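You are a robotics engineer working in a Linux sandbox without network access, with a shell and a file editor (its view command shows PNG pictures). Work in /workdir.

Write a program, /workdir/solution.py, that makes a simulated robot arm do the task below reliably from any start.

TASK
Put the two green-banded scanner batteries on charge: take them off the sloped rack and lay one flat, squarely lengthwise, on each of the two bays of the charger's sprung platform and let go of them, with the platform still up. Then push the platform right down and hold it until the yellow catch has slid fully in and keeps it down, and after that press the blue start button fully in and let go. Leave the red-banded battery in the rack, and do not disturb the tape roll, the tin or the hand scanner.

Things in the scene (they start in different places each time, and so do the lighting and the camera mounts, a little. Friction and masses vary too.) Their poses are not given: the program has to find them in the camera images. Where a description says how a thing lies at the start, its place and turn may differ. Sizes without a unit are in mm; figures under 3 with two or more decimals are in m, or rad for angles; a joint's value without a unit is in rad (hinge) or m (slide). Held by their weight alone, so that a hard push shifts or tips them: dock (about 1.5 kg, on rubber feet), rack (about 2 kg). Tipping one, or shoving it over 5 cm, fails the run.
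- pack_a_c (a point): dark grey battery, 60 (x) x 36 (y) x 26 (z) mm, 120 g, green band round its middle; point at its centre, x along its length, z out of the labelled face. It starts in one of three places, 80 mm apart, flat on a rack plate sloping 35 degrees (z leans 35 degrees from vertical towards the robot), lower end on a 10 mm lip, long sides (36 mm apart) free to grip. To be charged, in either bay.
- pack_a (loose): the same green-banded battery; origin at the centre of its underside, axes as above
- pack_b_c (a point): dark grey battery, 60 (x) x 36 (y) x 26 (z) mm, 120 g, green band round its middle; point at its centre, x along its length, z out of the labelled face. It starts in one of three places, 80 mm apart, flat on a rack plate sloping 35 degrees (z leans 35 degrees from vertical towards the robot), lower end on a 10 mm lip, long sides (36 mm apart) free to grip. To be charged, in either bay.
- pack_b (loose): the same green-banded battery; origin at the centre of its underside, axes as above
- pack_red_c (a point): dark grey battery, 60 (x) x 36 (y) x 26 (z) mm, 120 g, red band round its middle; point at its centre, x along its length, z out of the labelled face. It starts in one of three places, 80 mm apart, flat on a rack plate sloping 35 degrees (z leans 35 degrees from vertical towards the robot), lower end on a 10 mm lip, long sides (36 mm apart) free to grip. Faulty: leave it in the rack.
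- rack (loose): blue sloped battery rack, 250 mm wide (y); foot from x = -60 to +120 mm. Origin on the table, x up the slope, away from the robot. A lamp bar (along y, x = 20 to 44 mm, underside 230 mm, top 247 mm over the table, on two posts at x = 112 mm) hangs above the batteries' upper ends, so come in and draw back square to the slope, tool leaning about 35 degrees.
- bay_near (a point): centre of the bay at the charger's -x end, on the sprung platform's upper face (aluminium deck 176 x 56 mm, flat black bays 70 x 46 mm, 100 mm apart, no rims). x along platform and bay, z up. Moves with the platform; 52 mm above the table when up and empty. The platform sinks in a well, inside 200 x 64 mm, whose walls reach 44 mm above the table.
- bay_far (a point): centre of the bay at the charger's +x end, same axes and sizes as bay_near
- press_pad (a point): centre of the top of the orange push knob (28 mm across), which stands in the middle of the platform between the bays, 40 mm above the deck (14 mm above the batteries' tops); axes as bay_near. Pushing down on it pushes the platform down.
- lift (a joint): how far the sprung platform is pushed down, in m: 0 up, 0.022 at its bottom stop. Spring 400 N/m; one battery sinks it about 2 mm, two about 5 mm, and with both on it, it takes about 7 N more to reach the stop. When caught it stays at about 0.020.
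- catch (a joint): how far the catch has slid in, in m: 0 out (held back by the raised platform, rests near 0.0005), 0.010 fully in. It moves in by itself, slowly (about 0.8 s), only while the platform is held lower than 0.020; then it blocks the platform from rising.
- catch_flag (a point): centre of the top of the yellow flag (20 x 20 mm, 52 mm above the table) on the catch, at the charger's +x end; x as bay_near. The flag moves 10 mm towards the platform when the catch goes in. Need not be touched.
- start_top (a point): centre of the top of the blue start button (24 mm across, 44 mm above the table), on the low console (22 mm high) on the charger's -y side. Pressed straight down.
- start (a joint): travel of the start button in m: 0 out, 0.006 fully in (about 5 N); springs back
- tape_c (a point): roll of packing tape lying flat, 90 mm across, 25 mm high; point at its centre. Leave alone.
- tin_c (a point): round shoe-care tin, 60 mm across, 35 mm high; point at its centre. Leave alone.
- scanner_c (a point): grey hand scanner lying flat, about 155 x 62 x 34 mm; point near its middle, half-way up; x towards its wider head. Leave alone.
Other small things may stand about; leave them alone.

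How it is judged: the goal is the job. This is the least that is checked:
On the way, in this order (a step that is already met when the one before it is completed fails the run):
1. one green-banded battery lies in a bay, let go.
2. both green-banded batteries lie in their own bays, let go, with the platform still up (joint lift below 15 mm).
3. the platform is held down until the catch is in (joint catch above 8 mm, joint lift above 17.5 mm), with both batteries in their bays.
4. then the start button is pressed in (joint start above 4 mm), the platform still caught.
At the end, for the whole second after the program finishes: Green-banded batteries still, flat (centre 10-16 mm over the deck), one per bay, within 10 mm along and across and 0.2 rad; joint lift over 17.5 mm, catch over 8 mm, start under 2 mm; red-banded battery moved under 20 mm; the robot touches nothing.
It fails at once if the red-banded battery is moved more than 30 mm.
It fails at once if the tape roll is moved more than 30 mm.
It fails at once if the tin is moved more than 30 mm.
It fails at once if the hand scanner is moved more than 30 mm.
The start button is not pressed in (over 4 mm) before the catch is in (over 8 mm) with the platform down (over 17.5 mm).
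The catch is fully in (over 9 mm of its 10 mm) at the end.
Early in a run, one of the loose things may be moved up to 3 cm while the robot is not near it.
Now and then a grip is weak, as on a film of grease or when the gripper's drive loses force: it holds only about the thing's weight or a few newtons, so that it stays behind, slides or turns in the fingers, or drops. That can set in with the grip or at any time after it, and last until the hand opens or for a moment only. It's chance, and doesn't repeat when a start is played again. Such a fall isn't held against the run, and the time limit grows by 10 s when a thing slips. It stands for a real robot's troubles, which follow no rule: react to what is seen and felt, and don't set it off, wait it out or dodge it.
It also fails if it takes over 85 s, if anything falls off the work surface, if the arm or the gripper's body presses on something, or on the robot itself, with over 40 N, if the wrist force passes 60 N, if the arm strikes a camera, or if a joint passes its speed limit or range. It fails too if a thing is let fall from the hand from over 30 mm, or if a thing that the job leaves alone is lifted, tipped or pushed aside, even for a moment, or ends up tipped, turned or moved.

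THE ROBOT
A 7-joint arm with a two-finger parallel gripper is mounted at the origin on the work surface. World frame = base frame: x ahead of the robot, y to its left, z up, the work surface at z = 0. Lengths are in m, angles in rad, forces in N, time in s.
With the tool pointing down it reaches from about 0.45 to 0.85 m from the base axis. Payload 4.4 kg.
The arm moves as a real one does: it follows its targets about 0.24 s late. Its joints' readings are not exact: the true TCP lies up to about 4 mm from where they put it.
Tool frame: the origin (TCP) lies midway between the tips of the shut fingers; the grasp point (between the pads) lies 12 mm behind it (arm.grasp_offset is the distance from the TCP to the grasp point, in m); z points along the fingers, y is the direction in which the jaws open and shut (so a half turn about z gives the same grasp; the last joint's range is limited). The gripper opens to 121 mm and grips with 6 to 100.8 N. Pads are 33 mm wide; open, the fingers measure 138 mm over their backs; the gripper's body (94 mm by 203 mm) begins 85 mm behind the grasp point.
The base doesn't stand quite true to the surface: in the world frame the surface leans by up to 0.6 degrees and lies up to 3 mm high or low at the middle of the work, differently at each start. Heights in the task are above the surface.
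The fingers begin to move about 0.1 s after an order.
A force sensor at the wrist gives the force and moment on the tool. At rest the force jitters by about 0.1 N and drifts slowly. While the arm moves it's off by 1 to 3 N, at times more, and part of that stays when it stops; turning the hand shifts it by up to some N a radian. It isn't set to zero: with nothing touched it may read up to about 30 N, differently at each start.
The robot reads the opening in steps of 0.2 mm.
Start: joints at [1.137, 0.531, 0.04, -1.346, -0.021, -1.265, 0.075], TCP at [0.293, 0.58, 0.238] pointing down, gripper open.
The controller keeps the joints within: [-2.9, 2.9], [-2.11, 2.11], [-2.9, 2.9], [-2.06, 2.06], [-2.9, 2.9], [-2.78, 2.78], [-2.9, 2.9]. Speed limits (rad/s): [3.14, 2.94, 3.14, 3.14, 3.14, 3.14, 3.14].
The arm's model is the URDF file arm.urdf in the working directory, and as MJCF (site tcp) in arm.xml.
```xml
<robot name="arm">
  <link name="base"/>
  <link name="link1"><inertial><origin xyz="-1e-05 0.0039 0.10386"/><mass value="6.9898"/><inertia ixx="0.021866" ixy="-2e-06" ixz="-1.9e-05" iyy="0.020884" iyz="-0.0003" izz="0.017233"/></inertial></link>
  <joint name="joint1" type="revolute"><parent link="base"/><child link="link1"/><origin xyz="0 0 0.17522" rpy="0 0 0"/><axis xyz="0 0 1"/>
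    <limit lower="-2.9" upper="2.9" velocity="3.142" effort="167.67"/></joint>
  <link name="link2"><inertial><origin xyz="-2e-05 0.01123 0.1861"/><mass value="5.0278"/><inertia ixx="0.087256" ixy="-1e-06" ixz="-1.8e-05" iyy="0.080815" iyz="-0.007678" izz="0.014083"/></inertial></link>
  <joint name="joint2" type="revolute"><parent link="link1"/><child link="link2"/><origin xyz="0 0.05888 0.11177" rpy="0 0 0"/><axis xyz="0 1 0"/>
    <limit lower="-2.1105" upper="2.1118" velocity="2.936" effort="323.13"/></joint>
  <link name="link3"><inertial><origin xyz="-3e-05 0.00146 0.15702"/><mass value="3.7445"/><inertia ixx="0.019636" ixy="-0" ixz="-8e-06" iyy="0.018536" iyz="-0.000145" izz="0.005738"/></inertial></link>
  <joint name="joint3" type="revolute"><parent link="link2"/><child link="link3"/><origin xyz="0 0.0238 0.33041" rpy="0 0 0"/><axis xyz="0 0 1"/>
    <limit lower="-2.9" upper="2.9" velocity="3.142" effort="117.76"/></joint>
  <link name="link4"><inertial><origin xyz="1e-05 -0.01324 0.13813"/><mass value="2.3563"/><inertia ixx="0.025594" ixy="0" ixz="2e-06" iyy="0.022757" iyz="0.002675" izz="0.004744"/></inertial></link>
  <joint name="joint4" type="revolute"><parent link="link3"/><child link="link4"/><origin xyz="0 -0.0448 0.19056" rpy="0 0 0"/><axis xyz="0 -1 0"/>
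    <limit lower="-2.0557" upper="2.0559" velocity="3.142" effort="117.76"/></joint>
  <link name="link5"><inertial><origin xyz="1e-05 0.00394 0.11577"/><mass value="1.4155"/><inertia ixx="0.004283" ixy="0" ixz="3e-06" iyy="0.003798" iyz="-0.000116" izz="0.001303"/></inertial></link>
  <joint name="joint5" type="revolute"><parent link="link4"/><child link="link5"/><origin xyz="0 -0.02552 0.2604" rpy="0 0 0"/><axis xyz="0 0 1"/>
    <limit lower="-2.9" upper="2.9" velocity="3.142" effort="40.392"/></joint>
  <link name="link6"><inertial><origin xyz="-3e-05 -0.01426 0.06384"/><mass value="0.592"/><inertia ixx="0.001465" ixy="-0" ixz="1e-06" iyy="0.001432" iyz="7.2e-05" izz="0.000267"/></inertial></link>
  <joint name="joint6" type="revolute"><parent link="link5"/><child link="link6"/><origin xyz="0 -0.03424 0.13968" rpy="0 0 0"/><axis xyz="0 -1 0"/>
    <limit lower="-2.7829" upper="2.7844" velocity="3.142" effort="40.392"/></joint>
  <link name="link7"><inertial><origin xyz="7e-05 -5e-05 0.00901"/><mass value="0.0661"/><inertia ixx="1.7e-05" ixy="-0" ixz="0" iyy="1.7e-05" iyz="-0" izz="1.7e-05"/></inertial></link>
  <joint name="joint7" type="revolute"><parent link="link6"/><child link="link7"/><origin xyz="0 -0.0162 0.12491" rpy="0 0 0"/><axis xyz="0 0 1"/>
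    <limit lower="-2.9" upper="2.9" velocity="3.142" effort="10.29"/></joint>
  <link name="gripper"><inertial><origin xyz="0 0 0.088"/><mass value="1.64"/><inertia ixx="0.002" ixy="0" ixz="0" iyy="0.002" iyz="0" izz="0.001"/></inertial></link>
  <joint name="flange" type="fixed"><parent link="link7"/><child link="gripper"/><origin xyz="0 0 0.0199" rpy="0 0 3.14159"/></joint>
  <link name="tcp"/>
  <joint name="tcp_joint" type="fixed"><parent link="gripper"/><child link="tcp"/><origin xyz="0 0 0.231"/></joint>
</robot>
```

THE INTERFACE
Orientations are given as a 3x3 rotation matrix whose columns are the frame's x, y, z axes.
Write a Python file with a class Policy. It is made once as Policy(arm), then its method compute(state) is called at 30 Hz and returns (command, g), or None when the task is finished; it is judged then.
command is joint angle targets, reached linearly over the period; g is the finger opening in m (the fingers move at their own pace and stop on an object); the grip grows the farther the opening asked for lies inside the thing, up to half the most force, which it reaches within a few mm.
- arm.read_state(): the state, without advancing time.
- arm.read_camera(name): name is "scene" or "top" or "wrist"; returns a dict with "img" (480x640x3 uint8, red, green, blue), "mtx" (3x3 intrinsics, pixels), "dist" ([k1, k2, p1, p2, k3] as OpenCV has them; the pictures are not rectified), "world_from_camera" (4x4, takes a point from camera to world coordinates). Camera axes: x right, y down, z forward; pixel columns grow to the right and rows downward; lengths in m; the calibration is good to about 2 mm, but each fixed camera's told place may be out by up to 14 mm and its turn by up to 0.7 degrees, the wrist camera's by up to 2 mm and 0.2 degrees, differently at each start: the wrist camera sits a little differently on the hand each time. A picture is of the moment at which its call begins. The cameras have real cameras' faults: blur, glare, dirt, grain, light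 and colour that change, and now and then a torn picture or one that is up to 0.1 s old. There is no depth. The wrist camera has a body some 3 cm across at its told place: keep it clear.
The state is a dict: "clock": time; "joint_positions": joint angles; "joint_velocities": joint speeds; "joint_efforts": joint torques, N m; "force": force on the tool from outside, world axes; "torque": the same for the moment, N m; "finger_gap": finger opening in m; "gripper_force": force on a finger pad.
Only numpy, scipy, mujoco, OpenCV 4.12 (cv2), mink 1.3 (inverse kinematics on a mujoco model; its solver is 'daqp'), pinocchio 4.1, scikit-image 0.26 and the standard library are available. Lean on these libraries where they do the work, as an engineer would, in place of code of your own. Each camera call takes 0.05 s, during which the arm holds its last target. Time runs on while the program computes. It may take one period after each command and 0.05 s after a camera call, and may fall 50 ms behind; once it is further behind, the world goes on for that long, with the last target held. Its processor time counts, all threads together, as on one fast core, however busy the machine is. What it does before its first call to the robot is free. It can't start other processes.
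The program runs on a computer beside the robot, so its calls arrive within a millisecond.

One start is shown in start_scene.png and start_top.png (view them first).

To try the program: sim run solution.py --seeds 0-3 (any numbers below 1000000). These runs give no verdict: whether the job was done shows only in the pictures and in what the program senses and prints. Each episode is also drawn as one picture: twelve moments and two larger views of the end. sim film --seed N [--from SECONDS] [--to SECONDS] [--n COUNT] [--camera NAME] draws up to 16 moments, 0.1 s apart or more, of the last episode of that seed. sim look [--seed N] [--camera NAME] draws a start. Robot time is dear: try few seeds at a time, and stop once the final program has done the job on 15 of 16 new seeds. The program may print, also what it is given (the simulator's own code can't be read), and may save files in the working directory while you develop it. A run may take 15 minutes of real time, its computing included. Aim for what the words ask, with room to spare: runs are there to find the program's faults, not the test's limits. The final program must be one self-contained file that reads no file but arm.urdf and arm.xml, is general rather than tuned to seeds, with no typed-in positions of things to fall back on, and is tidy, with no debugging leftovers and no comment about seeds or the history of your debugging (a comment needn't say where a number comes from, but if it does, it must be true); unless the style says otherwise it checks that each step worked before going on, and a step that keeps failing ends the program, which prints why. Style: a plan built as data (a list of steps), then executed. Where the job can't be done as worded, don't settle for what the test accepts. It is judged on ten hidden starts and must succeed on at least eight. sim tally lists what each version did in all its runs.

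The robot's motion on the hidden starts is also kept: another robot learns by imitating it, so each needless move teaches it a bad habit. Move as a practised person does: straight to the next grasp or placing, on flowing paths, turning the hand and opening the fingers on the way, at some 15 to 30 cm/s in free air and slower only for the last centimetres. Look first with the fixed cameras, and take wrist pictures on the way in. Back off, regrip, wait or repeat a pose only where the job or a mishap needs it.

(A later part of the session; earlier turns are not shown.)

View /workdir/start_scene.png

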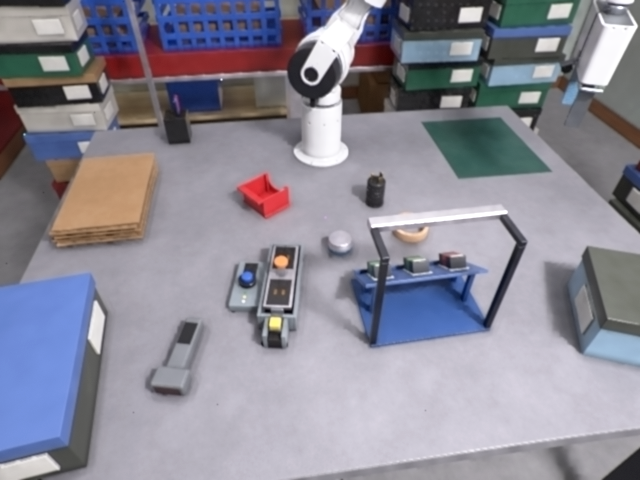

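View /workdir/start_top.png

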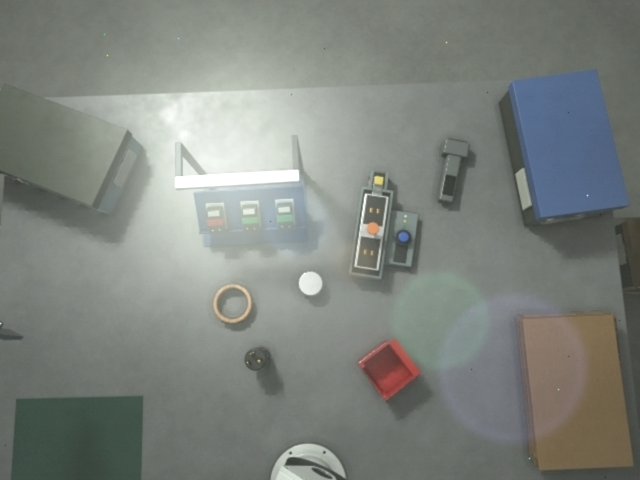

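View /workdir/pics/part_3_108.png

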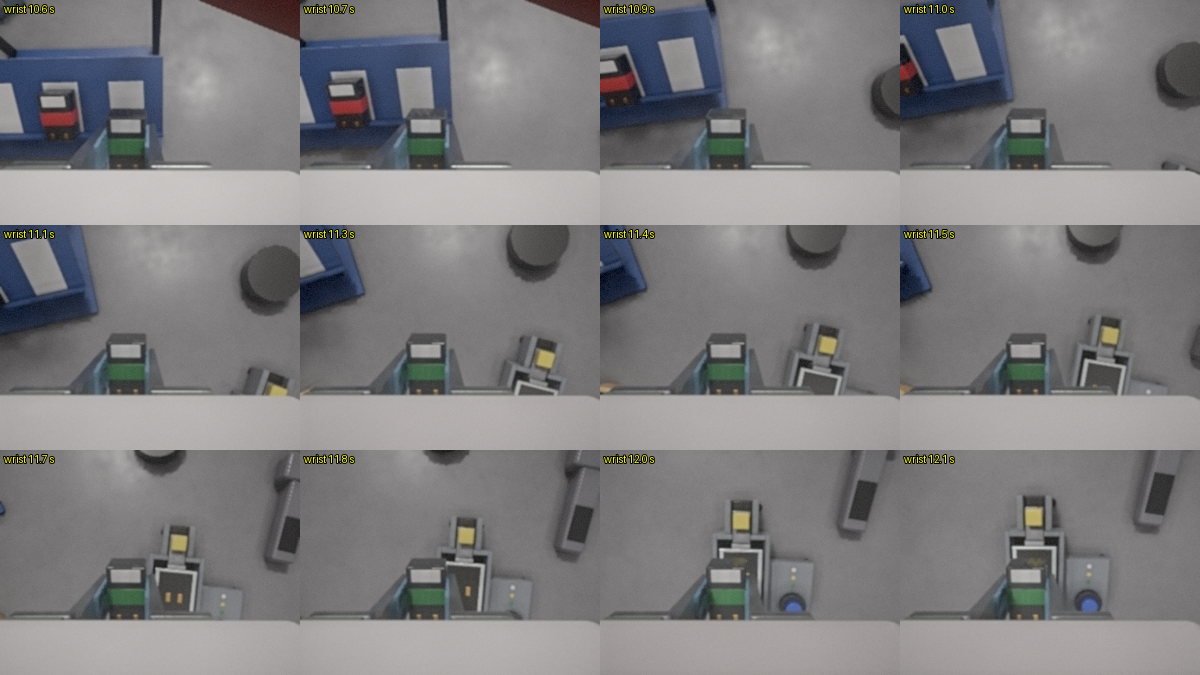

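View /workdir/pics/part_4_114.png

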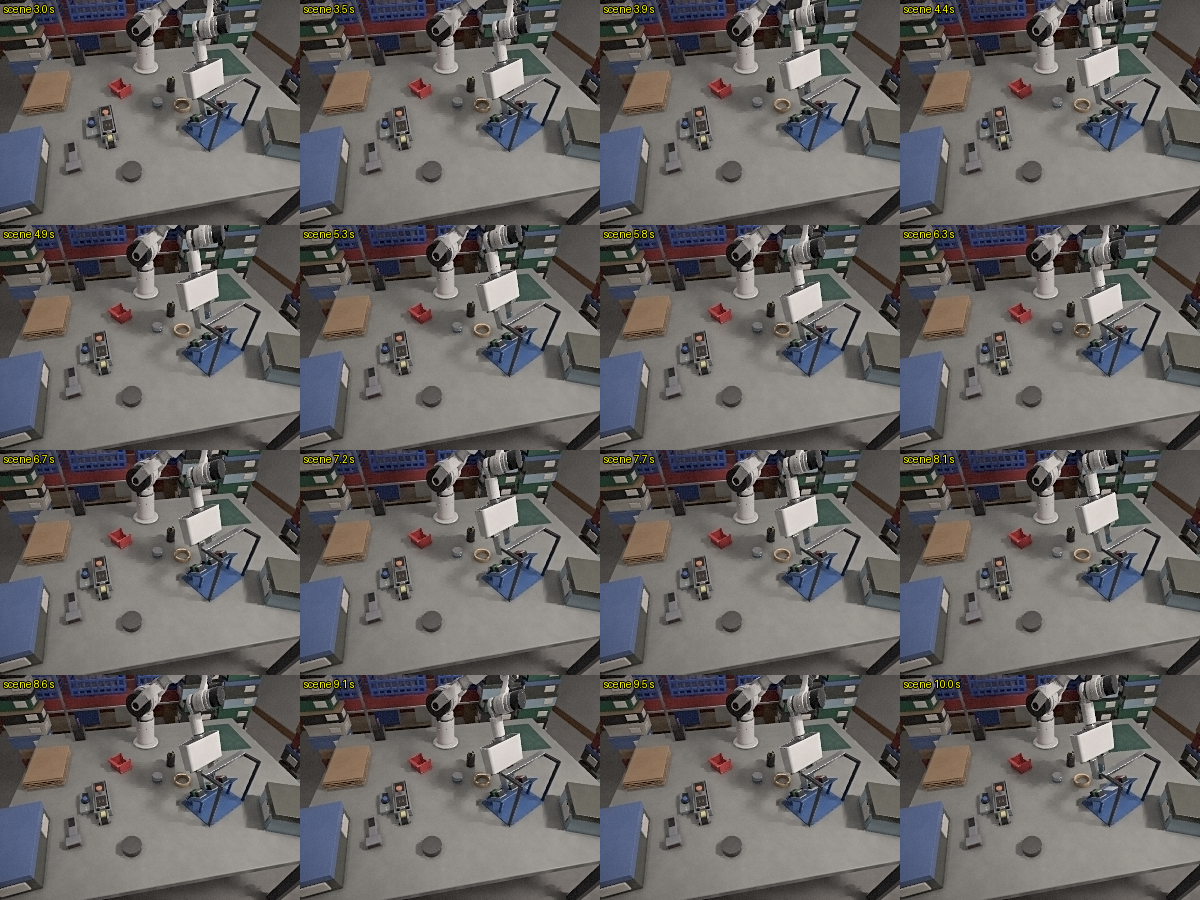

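```bash
cd /workdir && for s in 10 11 12 13 14 15 16 17 18 19 20 21 22 23 24; do p=$(sim film --seed $s --n 2 --camera top | sed 's/picture: //'); echo $s $p; done > /tmp/f.txt; cat /tmp/f.txt; python3 - <<'E'
import cv2
for l in open('/tmp/f.txt'):
    a=l.split()
    im=cv2.imread(a[1]); print(a[0], None if im is None else im.shape)
E
ls data | head -50; cat drop.py
```

```text
10 /workdir/pics/part_5_10.png
11 /workdir/pics/part_6_11.png
12 /workdir/pics/part_7_12.png
13 /workdir/pics/part_8_13.png
14 /workdir/pics/part_9_14.png
15 /workdir/pics/part_10_15.png
16 /workdir/pics/part_11_16.png
17 /workdir/pics/part_12_17.png
18 /workdir/pics/part_13_18.png
19 /workdir/pics/part_14_19.png
20 /workdir/pics/part_15_20.png
21 /workdir/pics/part_16_21.png
22 /workdir/pics/part_17_22.png
23 /workdir/pics/part_18_23.png
24 /workdir/pics/part_19_24.png
10 (450, 1200, 3)
11 (450, 1200, 3)
12 (450, 1200, 3)
13 (450, 1200, 3)
14 (450, 1200, 3)
15 (450, 1200, 3)
16 (450, 1200, 3)
17 (450, 1200, 3)
18 (450, 1200, 3)
19 (450, 1200, 3)
20 (450, 1200, 3)
21 (450, 1200, 3)
22 (450, 1200, 3)
23 (450, 1200, 3)
24 (450, 1200, 3)
p1_2405.pkl
ra_240.pkl
rb_123.pkl
rb_1427.pkl
rb_1733.pkl
rb_2924.pkl
rb_3246.pkl
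rb_7276.pkl
rc_1425.pkl
rc_1547.pkl
rc_2076.pkl
rc_2522.pkl
rc_4001.pkl
rc_4843.pkl
rd_1547.pkl
rd_2076.pkl
rd_2522.pkl
rd_2619.pkl
rd_3455.pkl
rd_3547.pkl
rd_4843.pkl
rd_8123.pkl
re_1219.pkl
re_2676.pkl
re_3455.pkl
re_3975.pkl
re_6901.pkl
re_8429.pkl
rf_2924.pkl
rf_7276.pkl
rg_2924.pkl
rg_7276.pkl
rh_2924.pkl
rh_7276.pkl
ri_1420.pkl
ri_2652.pkl
ri_392.pkl
ri_6704.pkl
ri_7276.pkl
start0.pkl
start1.pkl
start2.pkl
start3.pkl
start4.pkl
start5.pkl
start6.pkl
start7.pkl
start8.pkl
start9.pkl
_P2=Policy
class Policy(_P2):
    """opens the fingers for a moment at a random point of one carry"""
    t0=None; done=False; plan=None
    def compute(s,state):
        if s.plan is None:
            rng=np.random.default_rng(int(abs(state['force'][1])*1e4)); s.plan=(int(rng.integers(2)),rng.uniform(-0.35,1.5)); print('drop',s.plan)
        r=super().compute(state)
        if r is None: return r
        if s.t0 is None and s.grip and s.cur[-3]==str(s.plan[0]): s.t0=s.clock+0.5+s.plan[1]
        if s.t0 is not None and s.t0<s.clock<s.t0+0.2: return r[0],0.042
        return r
```

```bash
cd /workdir && python3 - <<'E'
import cv2, numpy as np
T=[]
for l in open('/tmp/f.txt'):
    a=l.split(); im=cv2.imread(a[1])
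    A,B=im[:,:600],im[:,600:]
    ga=cv2.cvtColor(A,6).astype(float); gb=cv2.cvtColor(B,6).astype(float)
    gb*=np.median(ga)/np.median(gb)
    o=np.dstack([gb,gb,ga]).clip(0,255).astype('uint8')
    cv2.putText(o,a[0],(10,60),0,1.2,(0,255,255),2); T.append(o)
T.append(np.zeros_like(T[0]))
for k in range(2):
    t=T[8*k:8*k+8]+[np.zeros_like(T[0])]
    cv2.imwrite(f'/tmp/d{k}.png',np.vstack([np.hstack(t[i*3:i*3+3]) for i in range(3)]))
E
```

View /tmp/d0.png

View /tmp/d1.png

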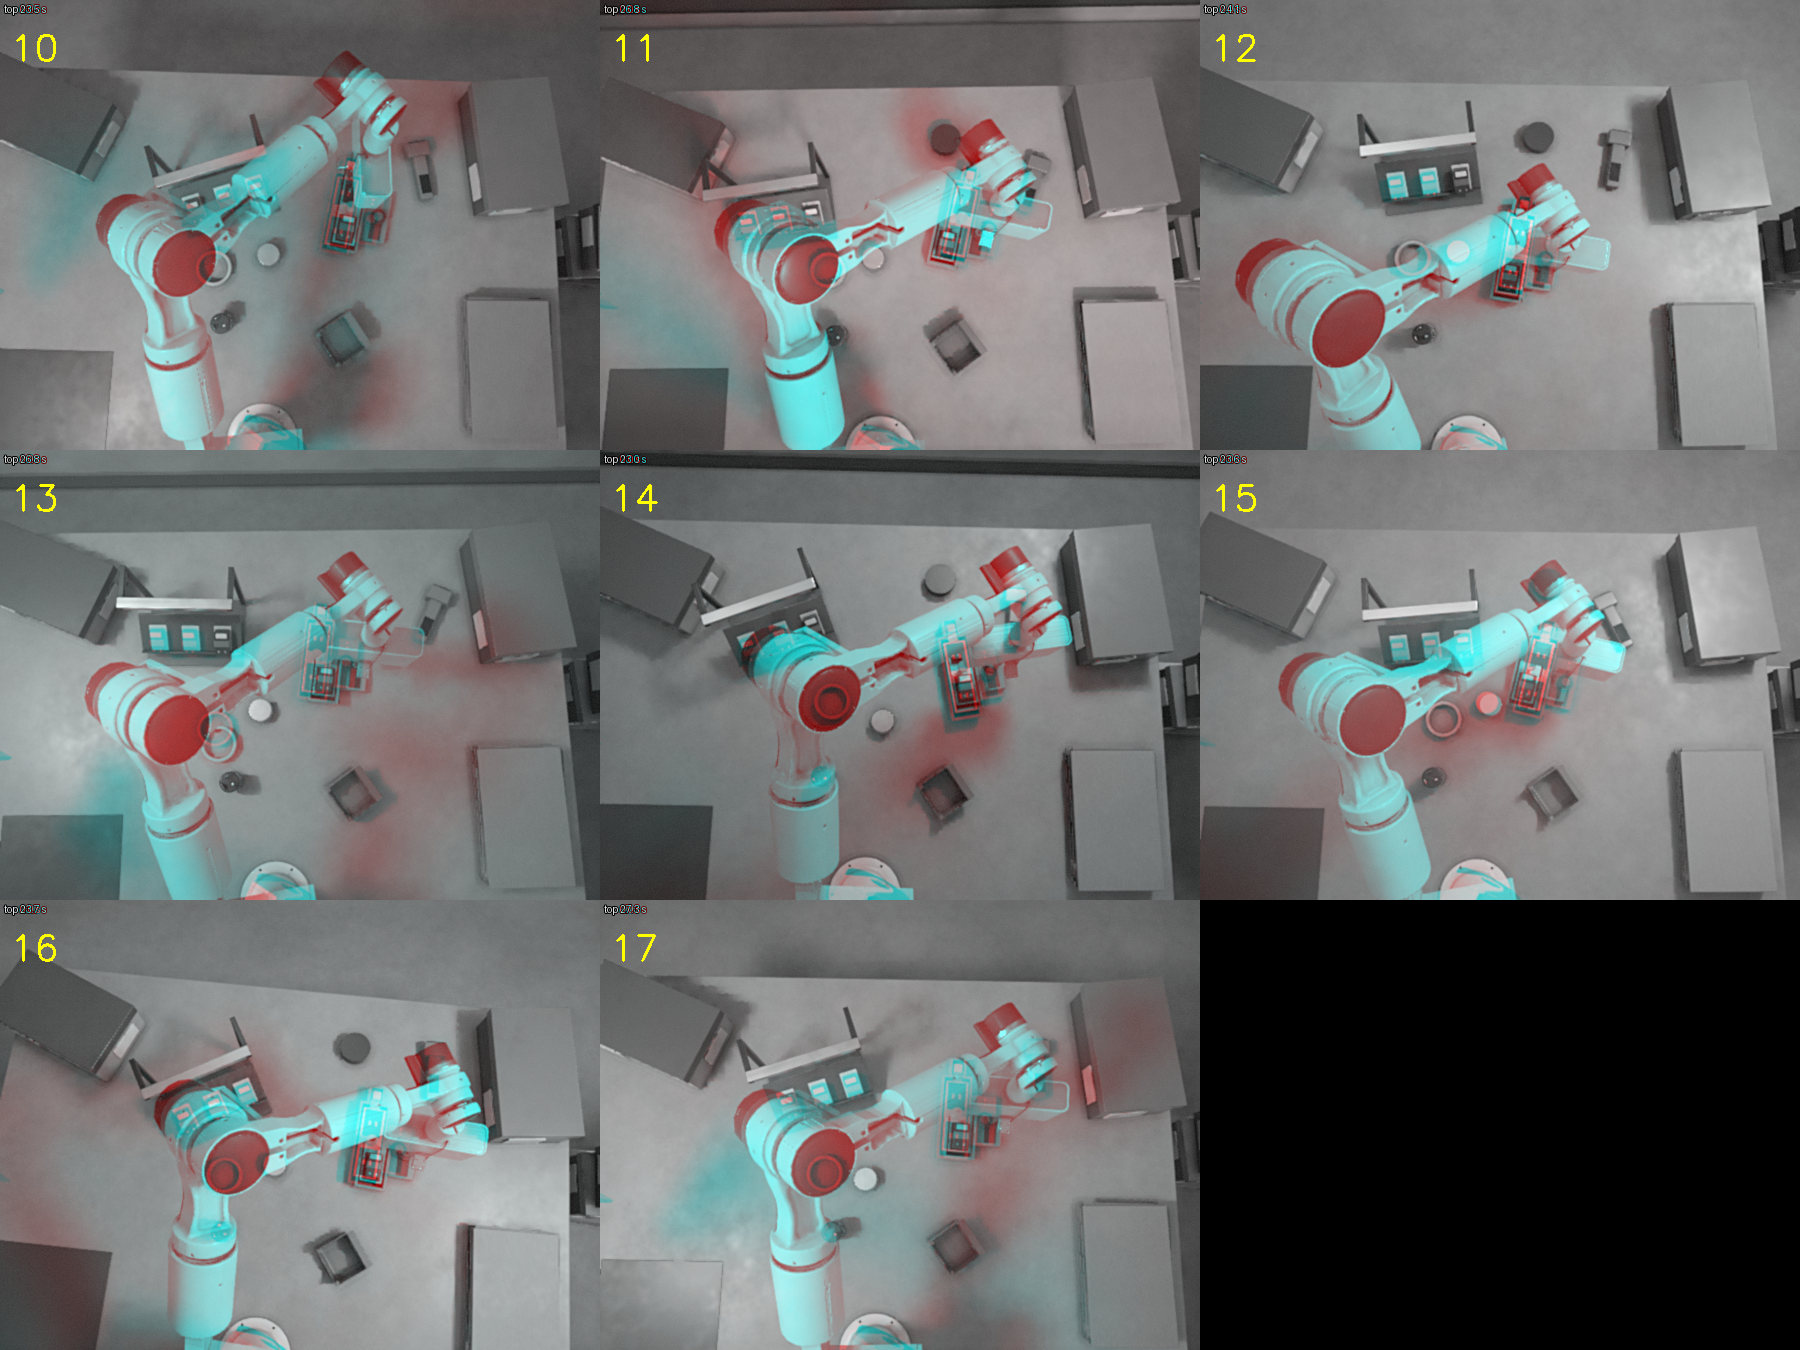

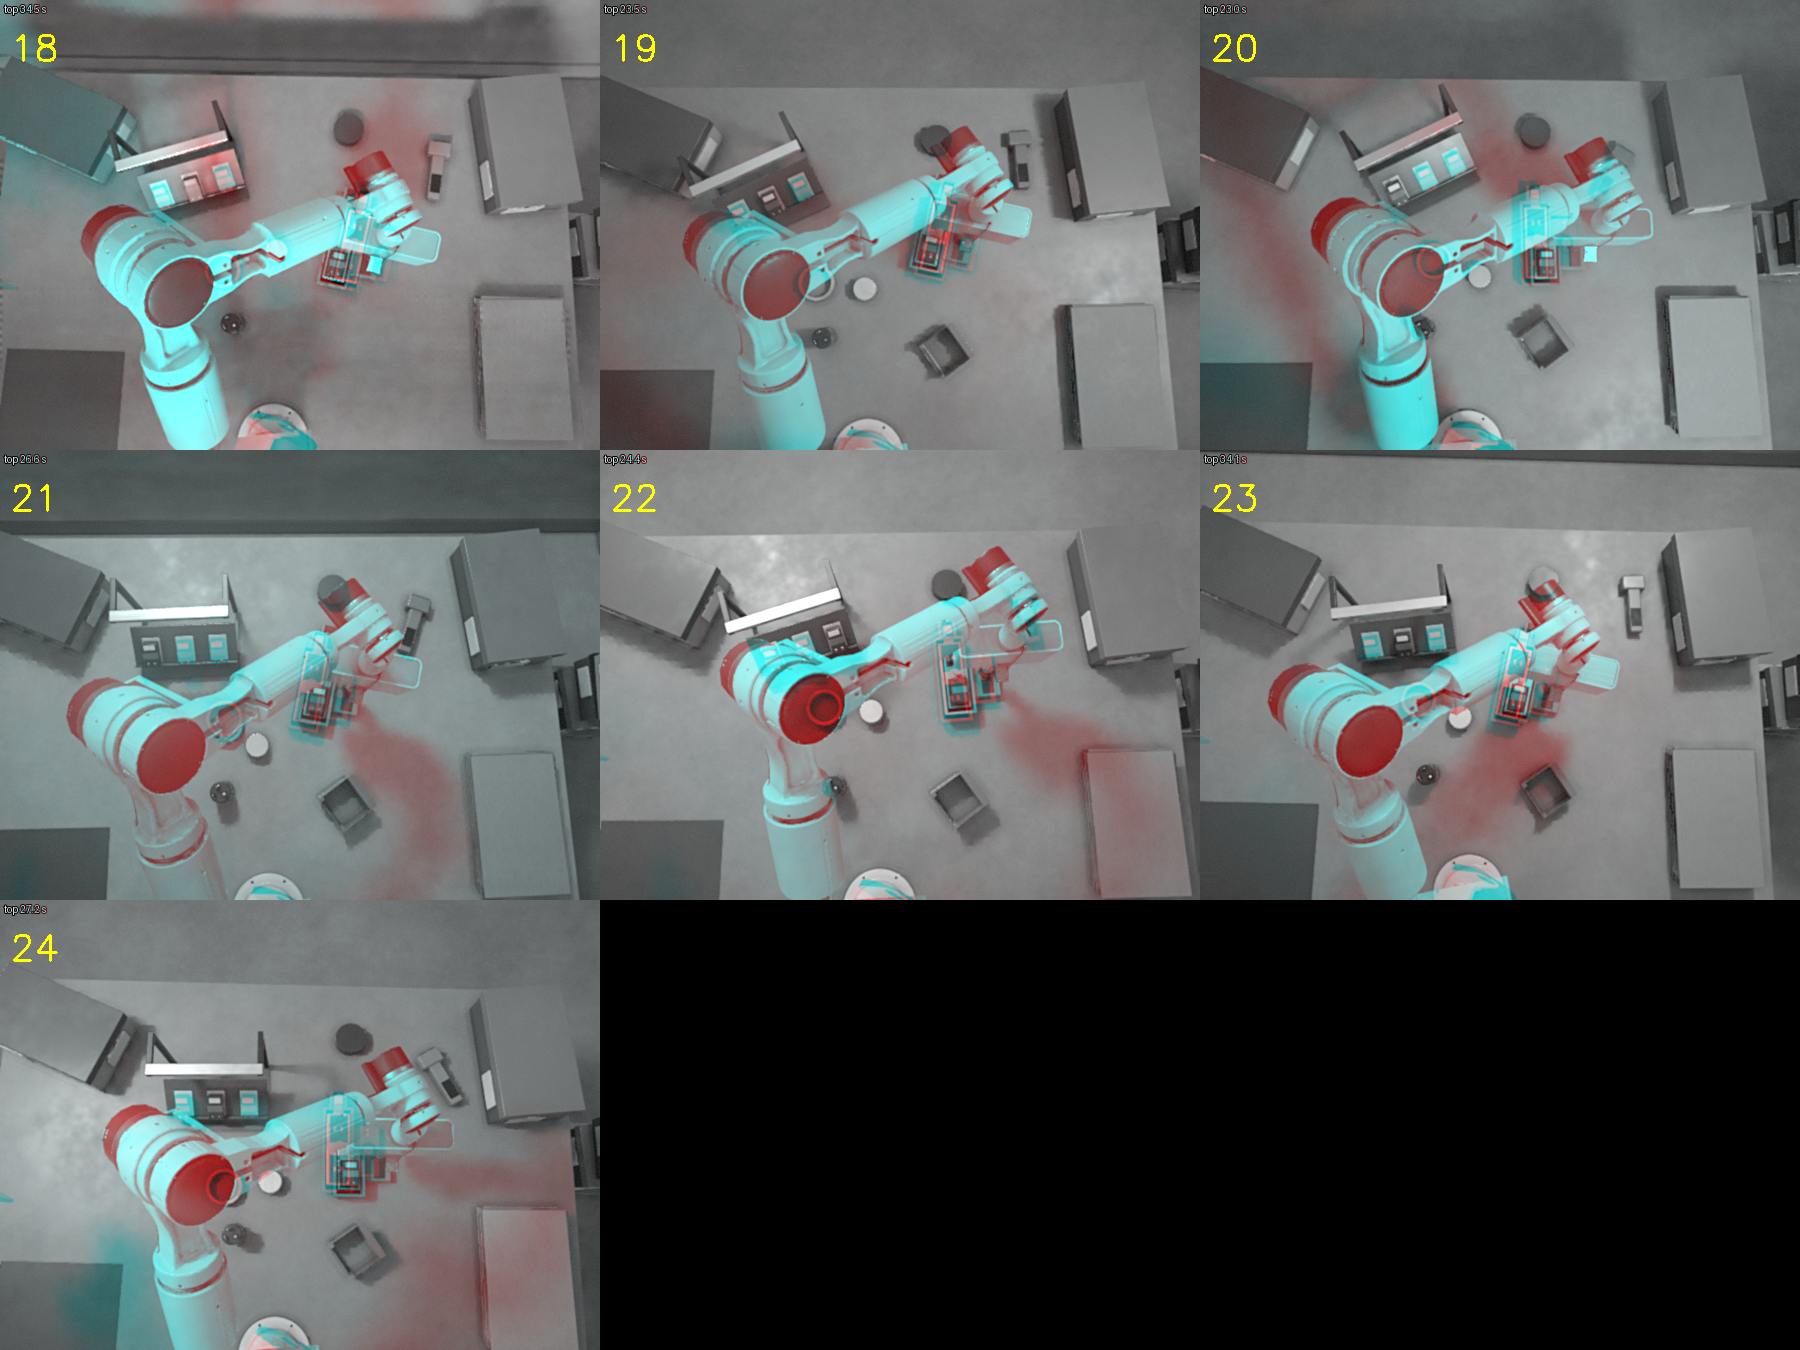

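```bash
cd /workdir && python3 - <<'E'
import subprocess, cv2, numpy as np
def film(s,a,b,n,cam):
    p=subprocess.run(f'sim film --seed {s} --from {a} --to {b} --n {n} --camera {cam}',shell=True,capture_output=True,text=True).stdout.split()[-1]
    return cv2.imread(p)
def ov(s,a,b):
    im=film(s,a,b,2,'scene'); A,B=im[:,:600],im[:,600:]
    ga=cv2.cvtColor(A,6).astype(float); gb=cv2.cvtColor(B,6).astype(float); gb*=np.median(ga)/np.median(gb)
    o=np.dstack([gb,gb,ga]).clip(0,255).astype('uint8')[110:380,90:390]
    o=cv2.resize(o,None,fx=1.5,fy=1.5); cv2.putText(o,f'{s} {a}-{b}',(5,25),0,.8,(0,255,255),2); return o
R=[np.hstack([ov(s,0,4),ov(s,4,17)]) for s in (100,101,102,103,104,105)]
cv2.imwrite('/tmp/o.png',np.vstack([np.hstack(R[i:i+2]) for i in (0,2,4)]))
E
sim film --seed 13 --from 3 --to 20 --n 16; sim film --seed 21 --from 3 --to 20 --n 16
```

View /tmp/o.png

```text
picture: /workdir/pics/part_32_13.png
picture: /workdir/pics/part_33_21.png
```

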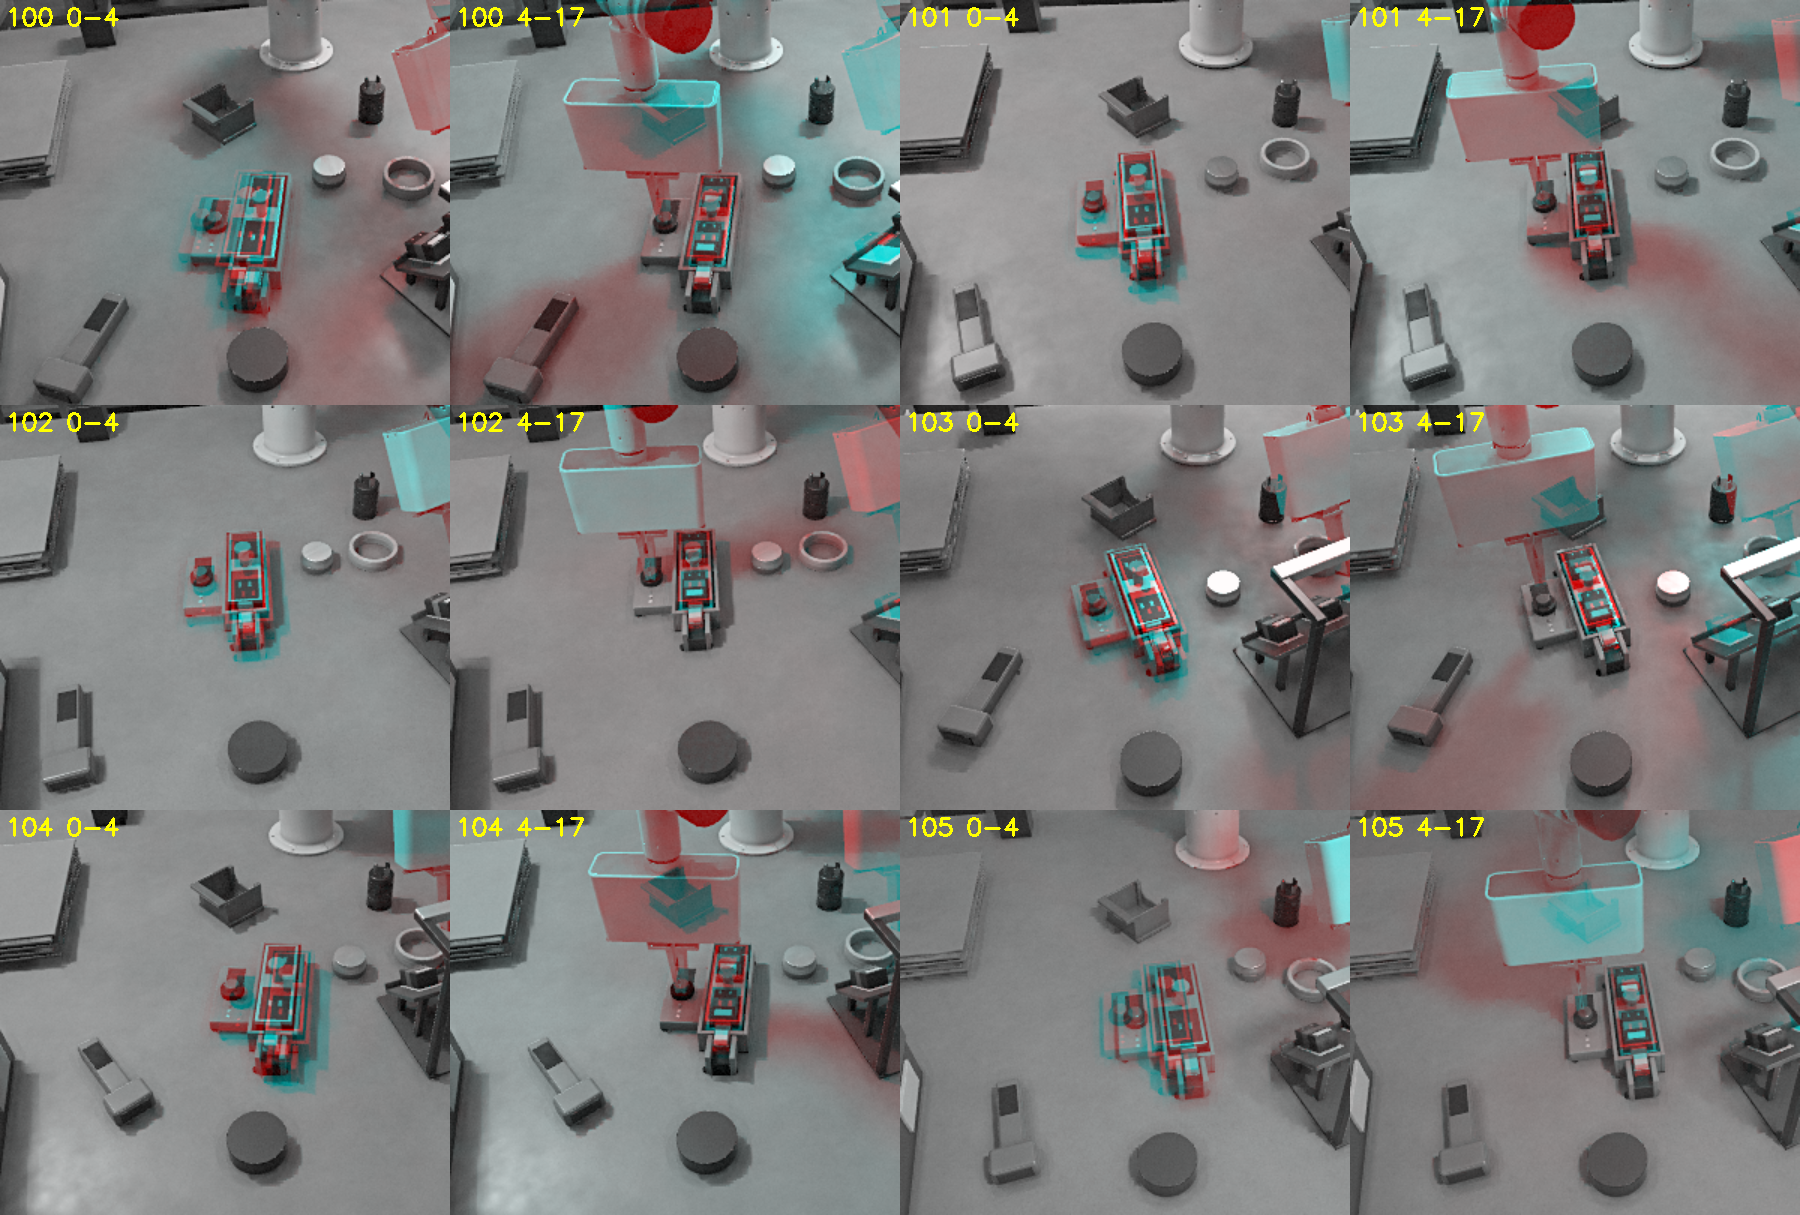

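```bash
cd /workdir && python3 - <<'E'
import subprocess, cv2, numpy as np
def film(s,a,b,n,cam):
    p=subprocess.run(f'sim film --seed {s} --from {a} --to {b} --n {n} --camera {cam}',shell=True,capture_output=True,text=True).stdout.split()[-1]
    return cv2.imread(p)
for s in (13,21):
    T=[]
    for a in np.arange(3.5,21.5,1.5):
        im=film(s,a,a+.75,2,'scene')
        for k,X in enumerate((im[:,:600],im[:,600:])):
            o=cv2.resize(X[140:290,270:470],None,fx=1.5,fy=1.5); cv2.putText(o,f'{a+.75*k:.2f}',(5,20),0,.6,(0,255,255),2); T.append(o)
    cv2.imwrite(f'/tmp/t{s}.png',np.vstack([np.hstack(T[i:i+6]) for i in range(0,24,6)]))
E
```

View /tmp/t13.png

View /tmp/t21.png

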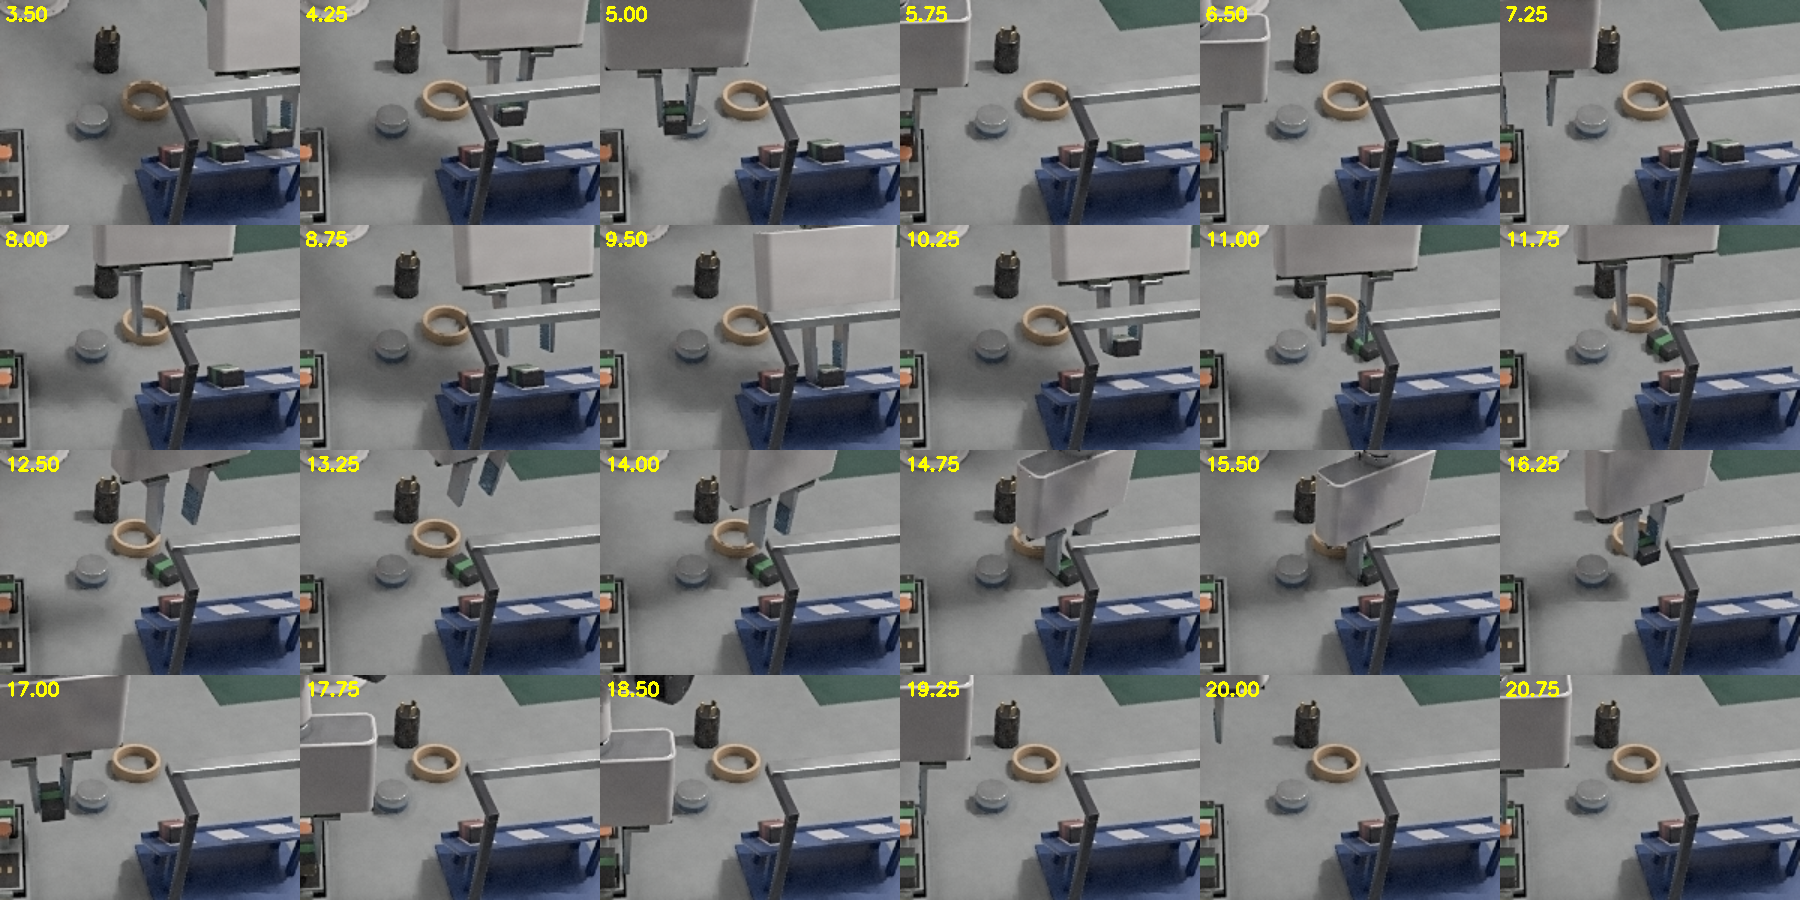

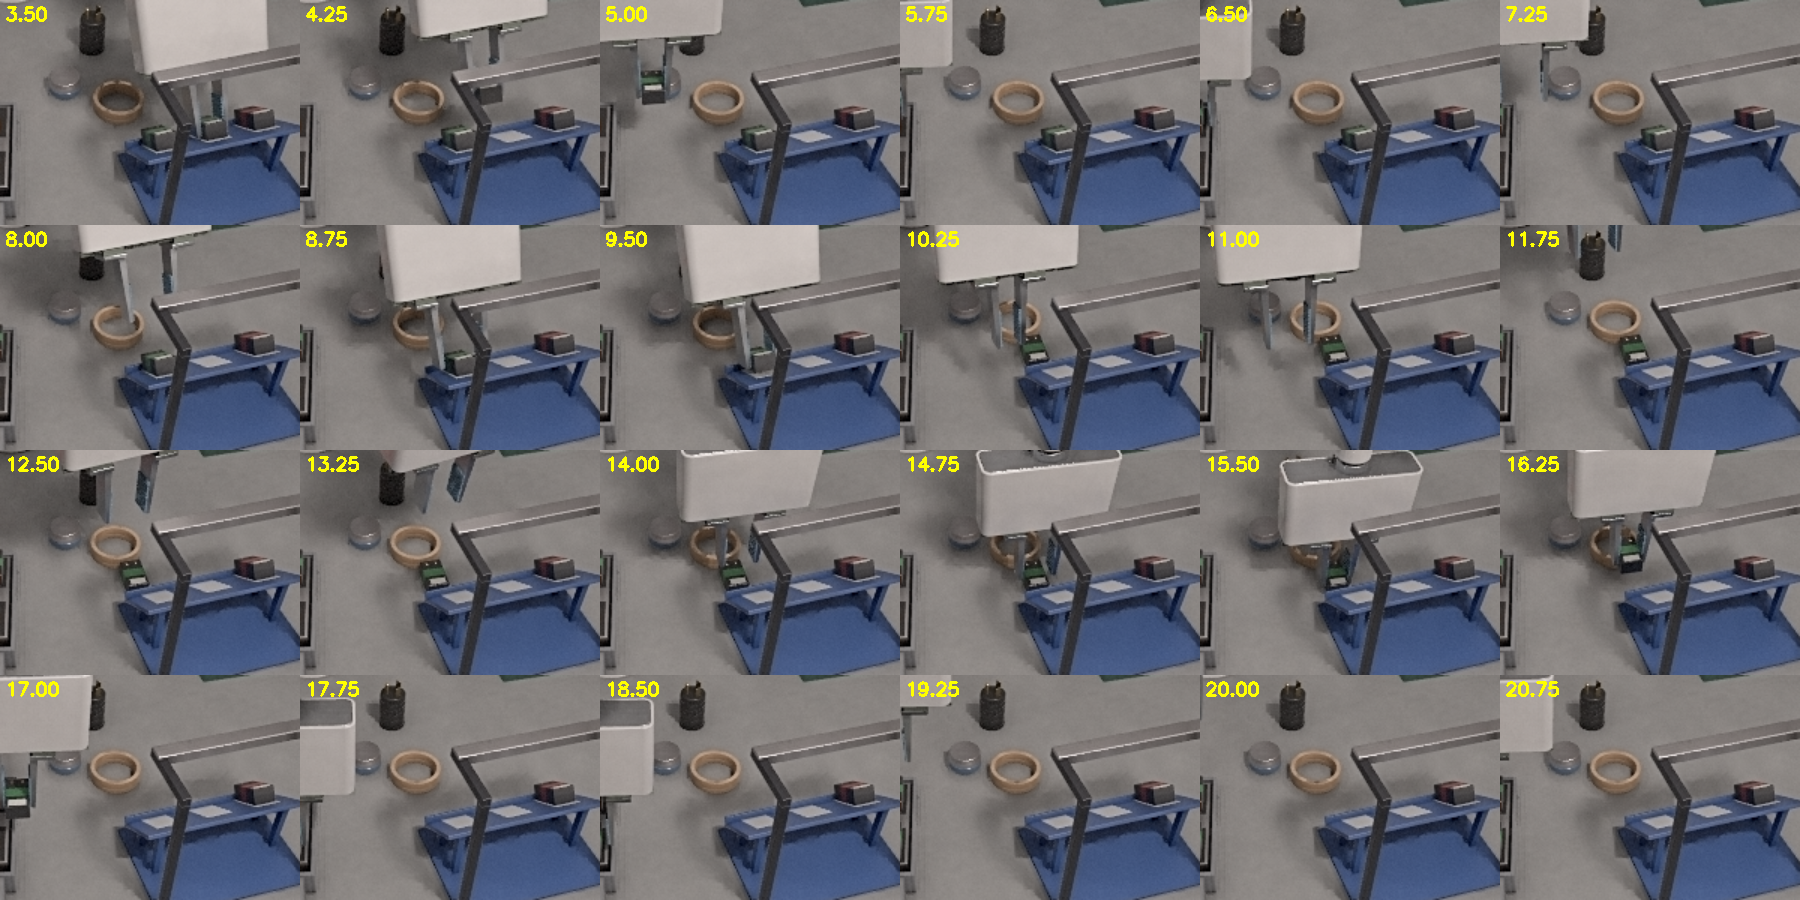

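```bash
cd /workdir && mkdir -p dev && for f in *.py *.sh k.txt e1.png e2.png m*.png data; do [ "$f" != solution.py ] && mv "$f" dev/; done; ls; md5sum solution.py
```

```text
arm.urdf
arm.xml
dev
pics
solution.py
start_scene.png
start_top.png
4f3623ed2d0695a9fc40fdd279907266  solution.py
```

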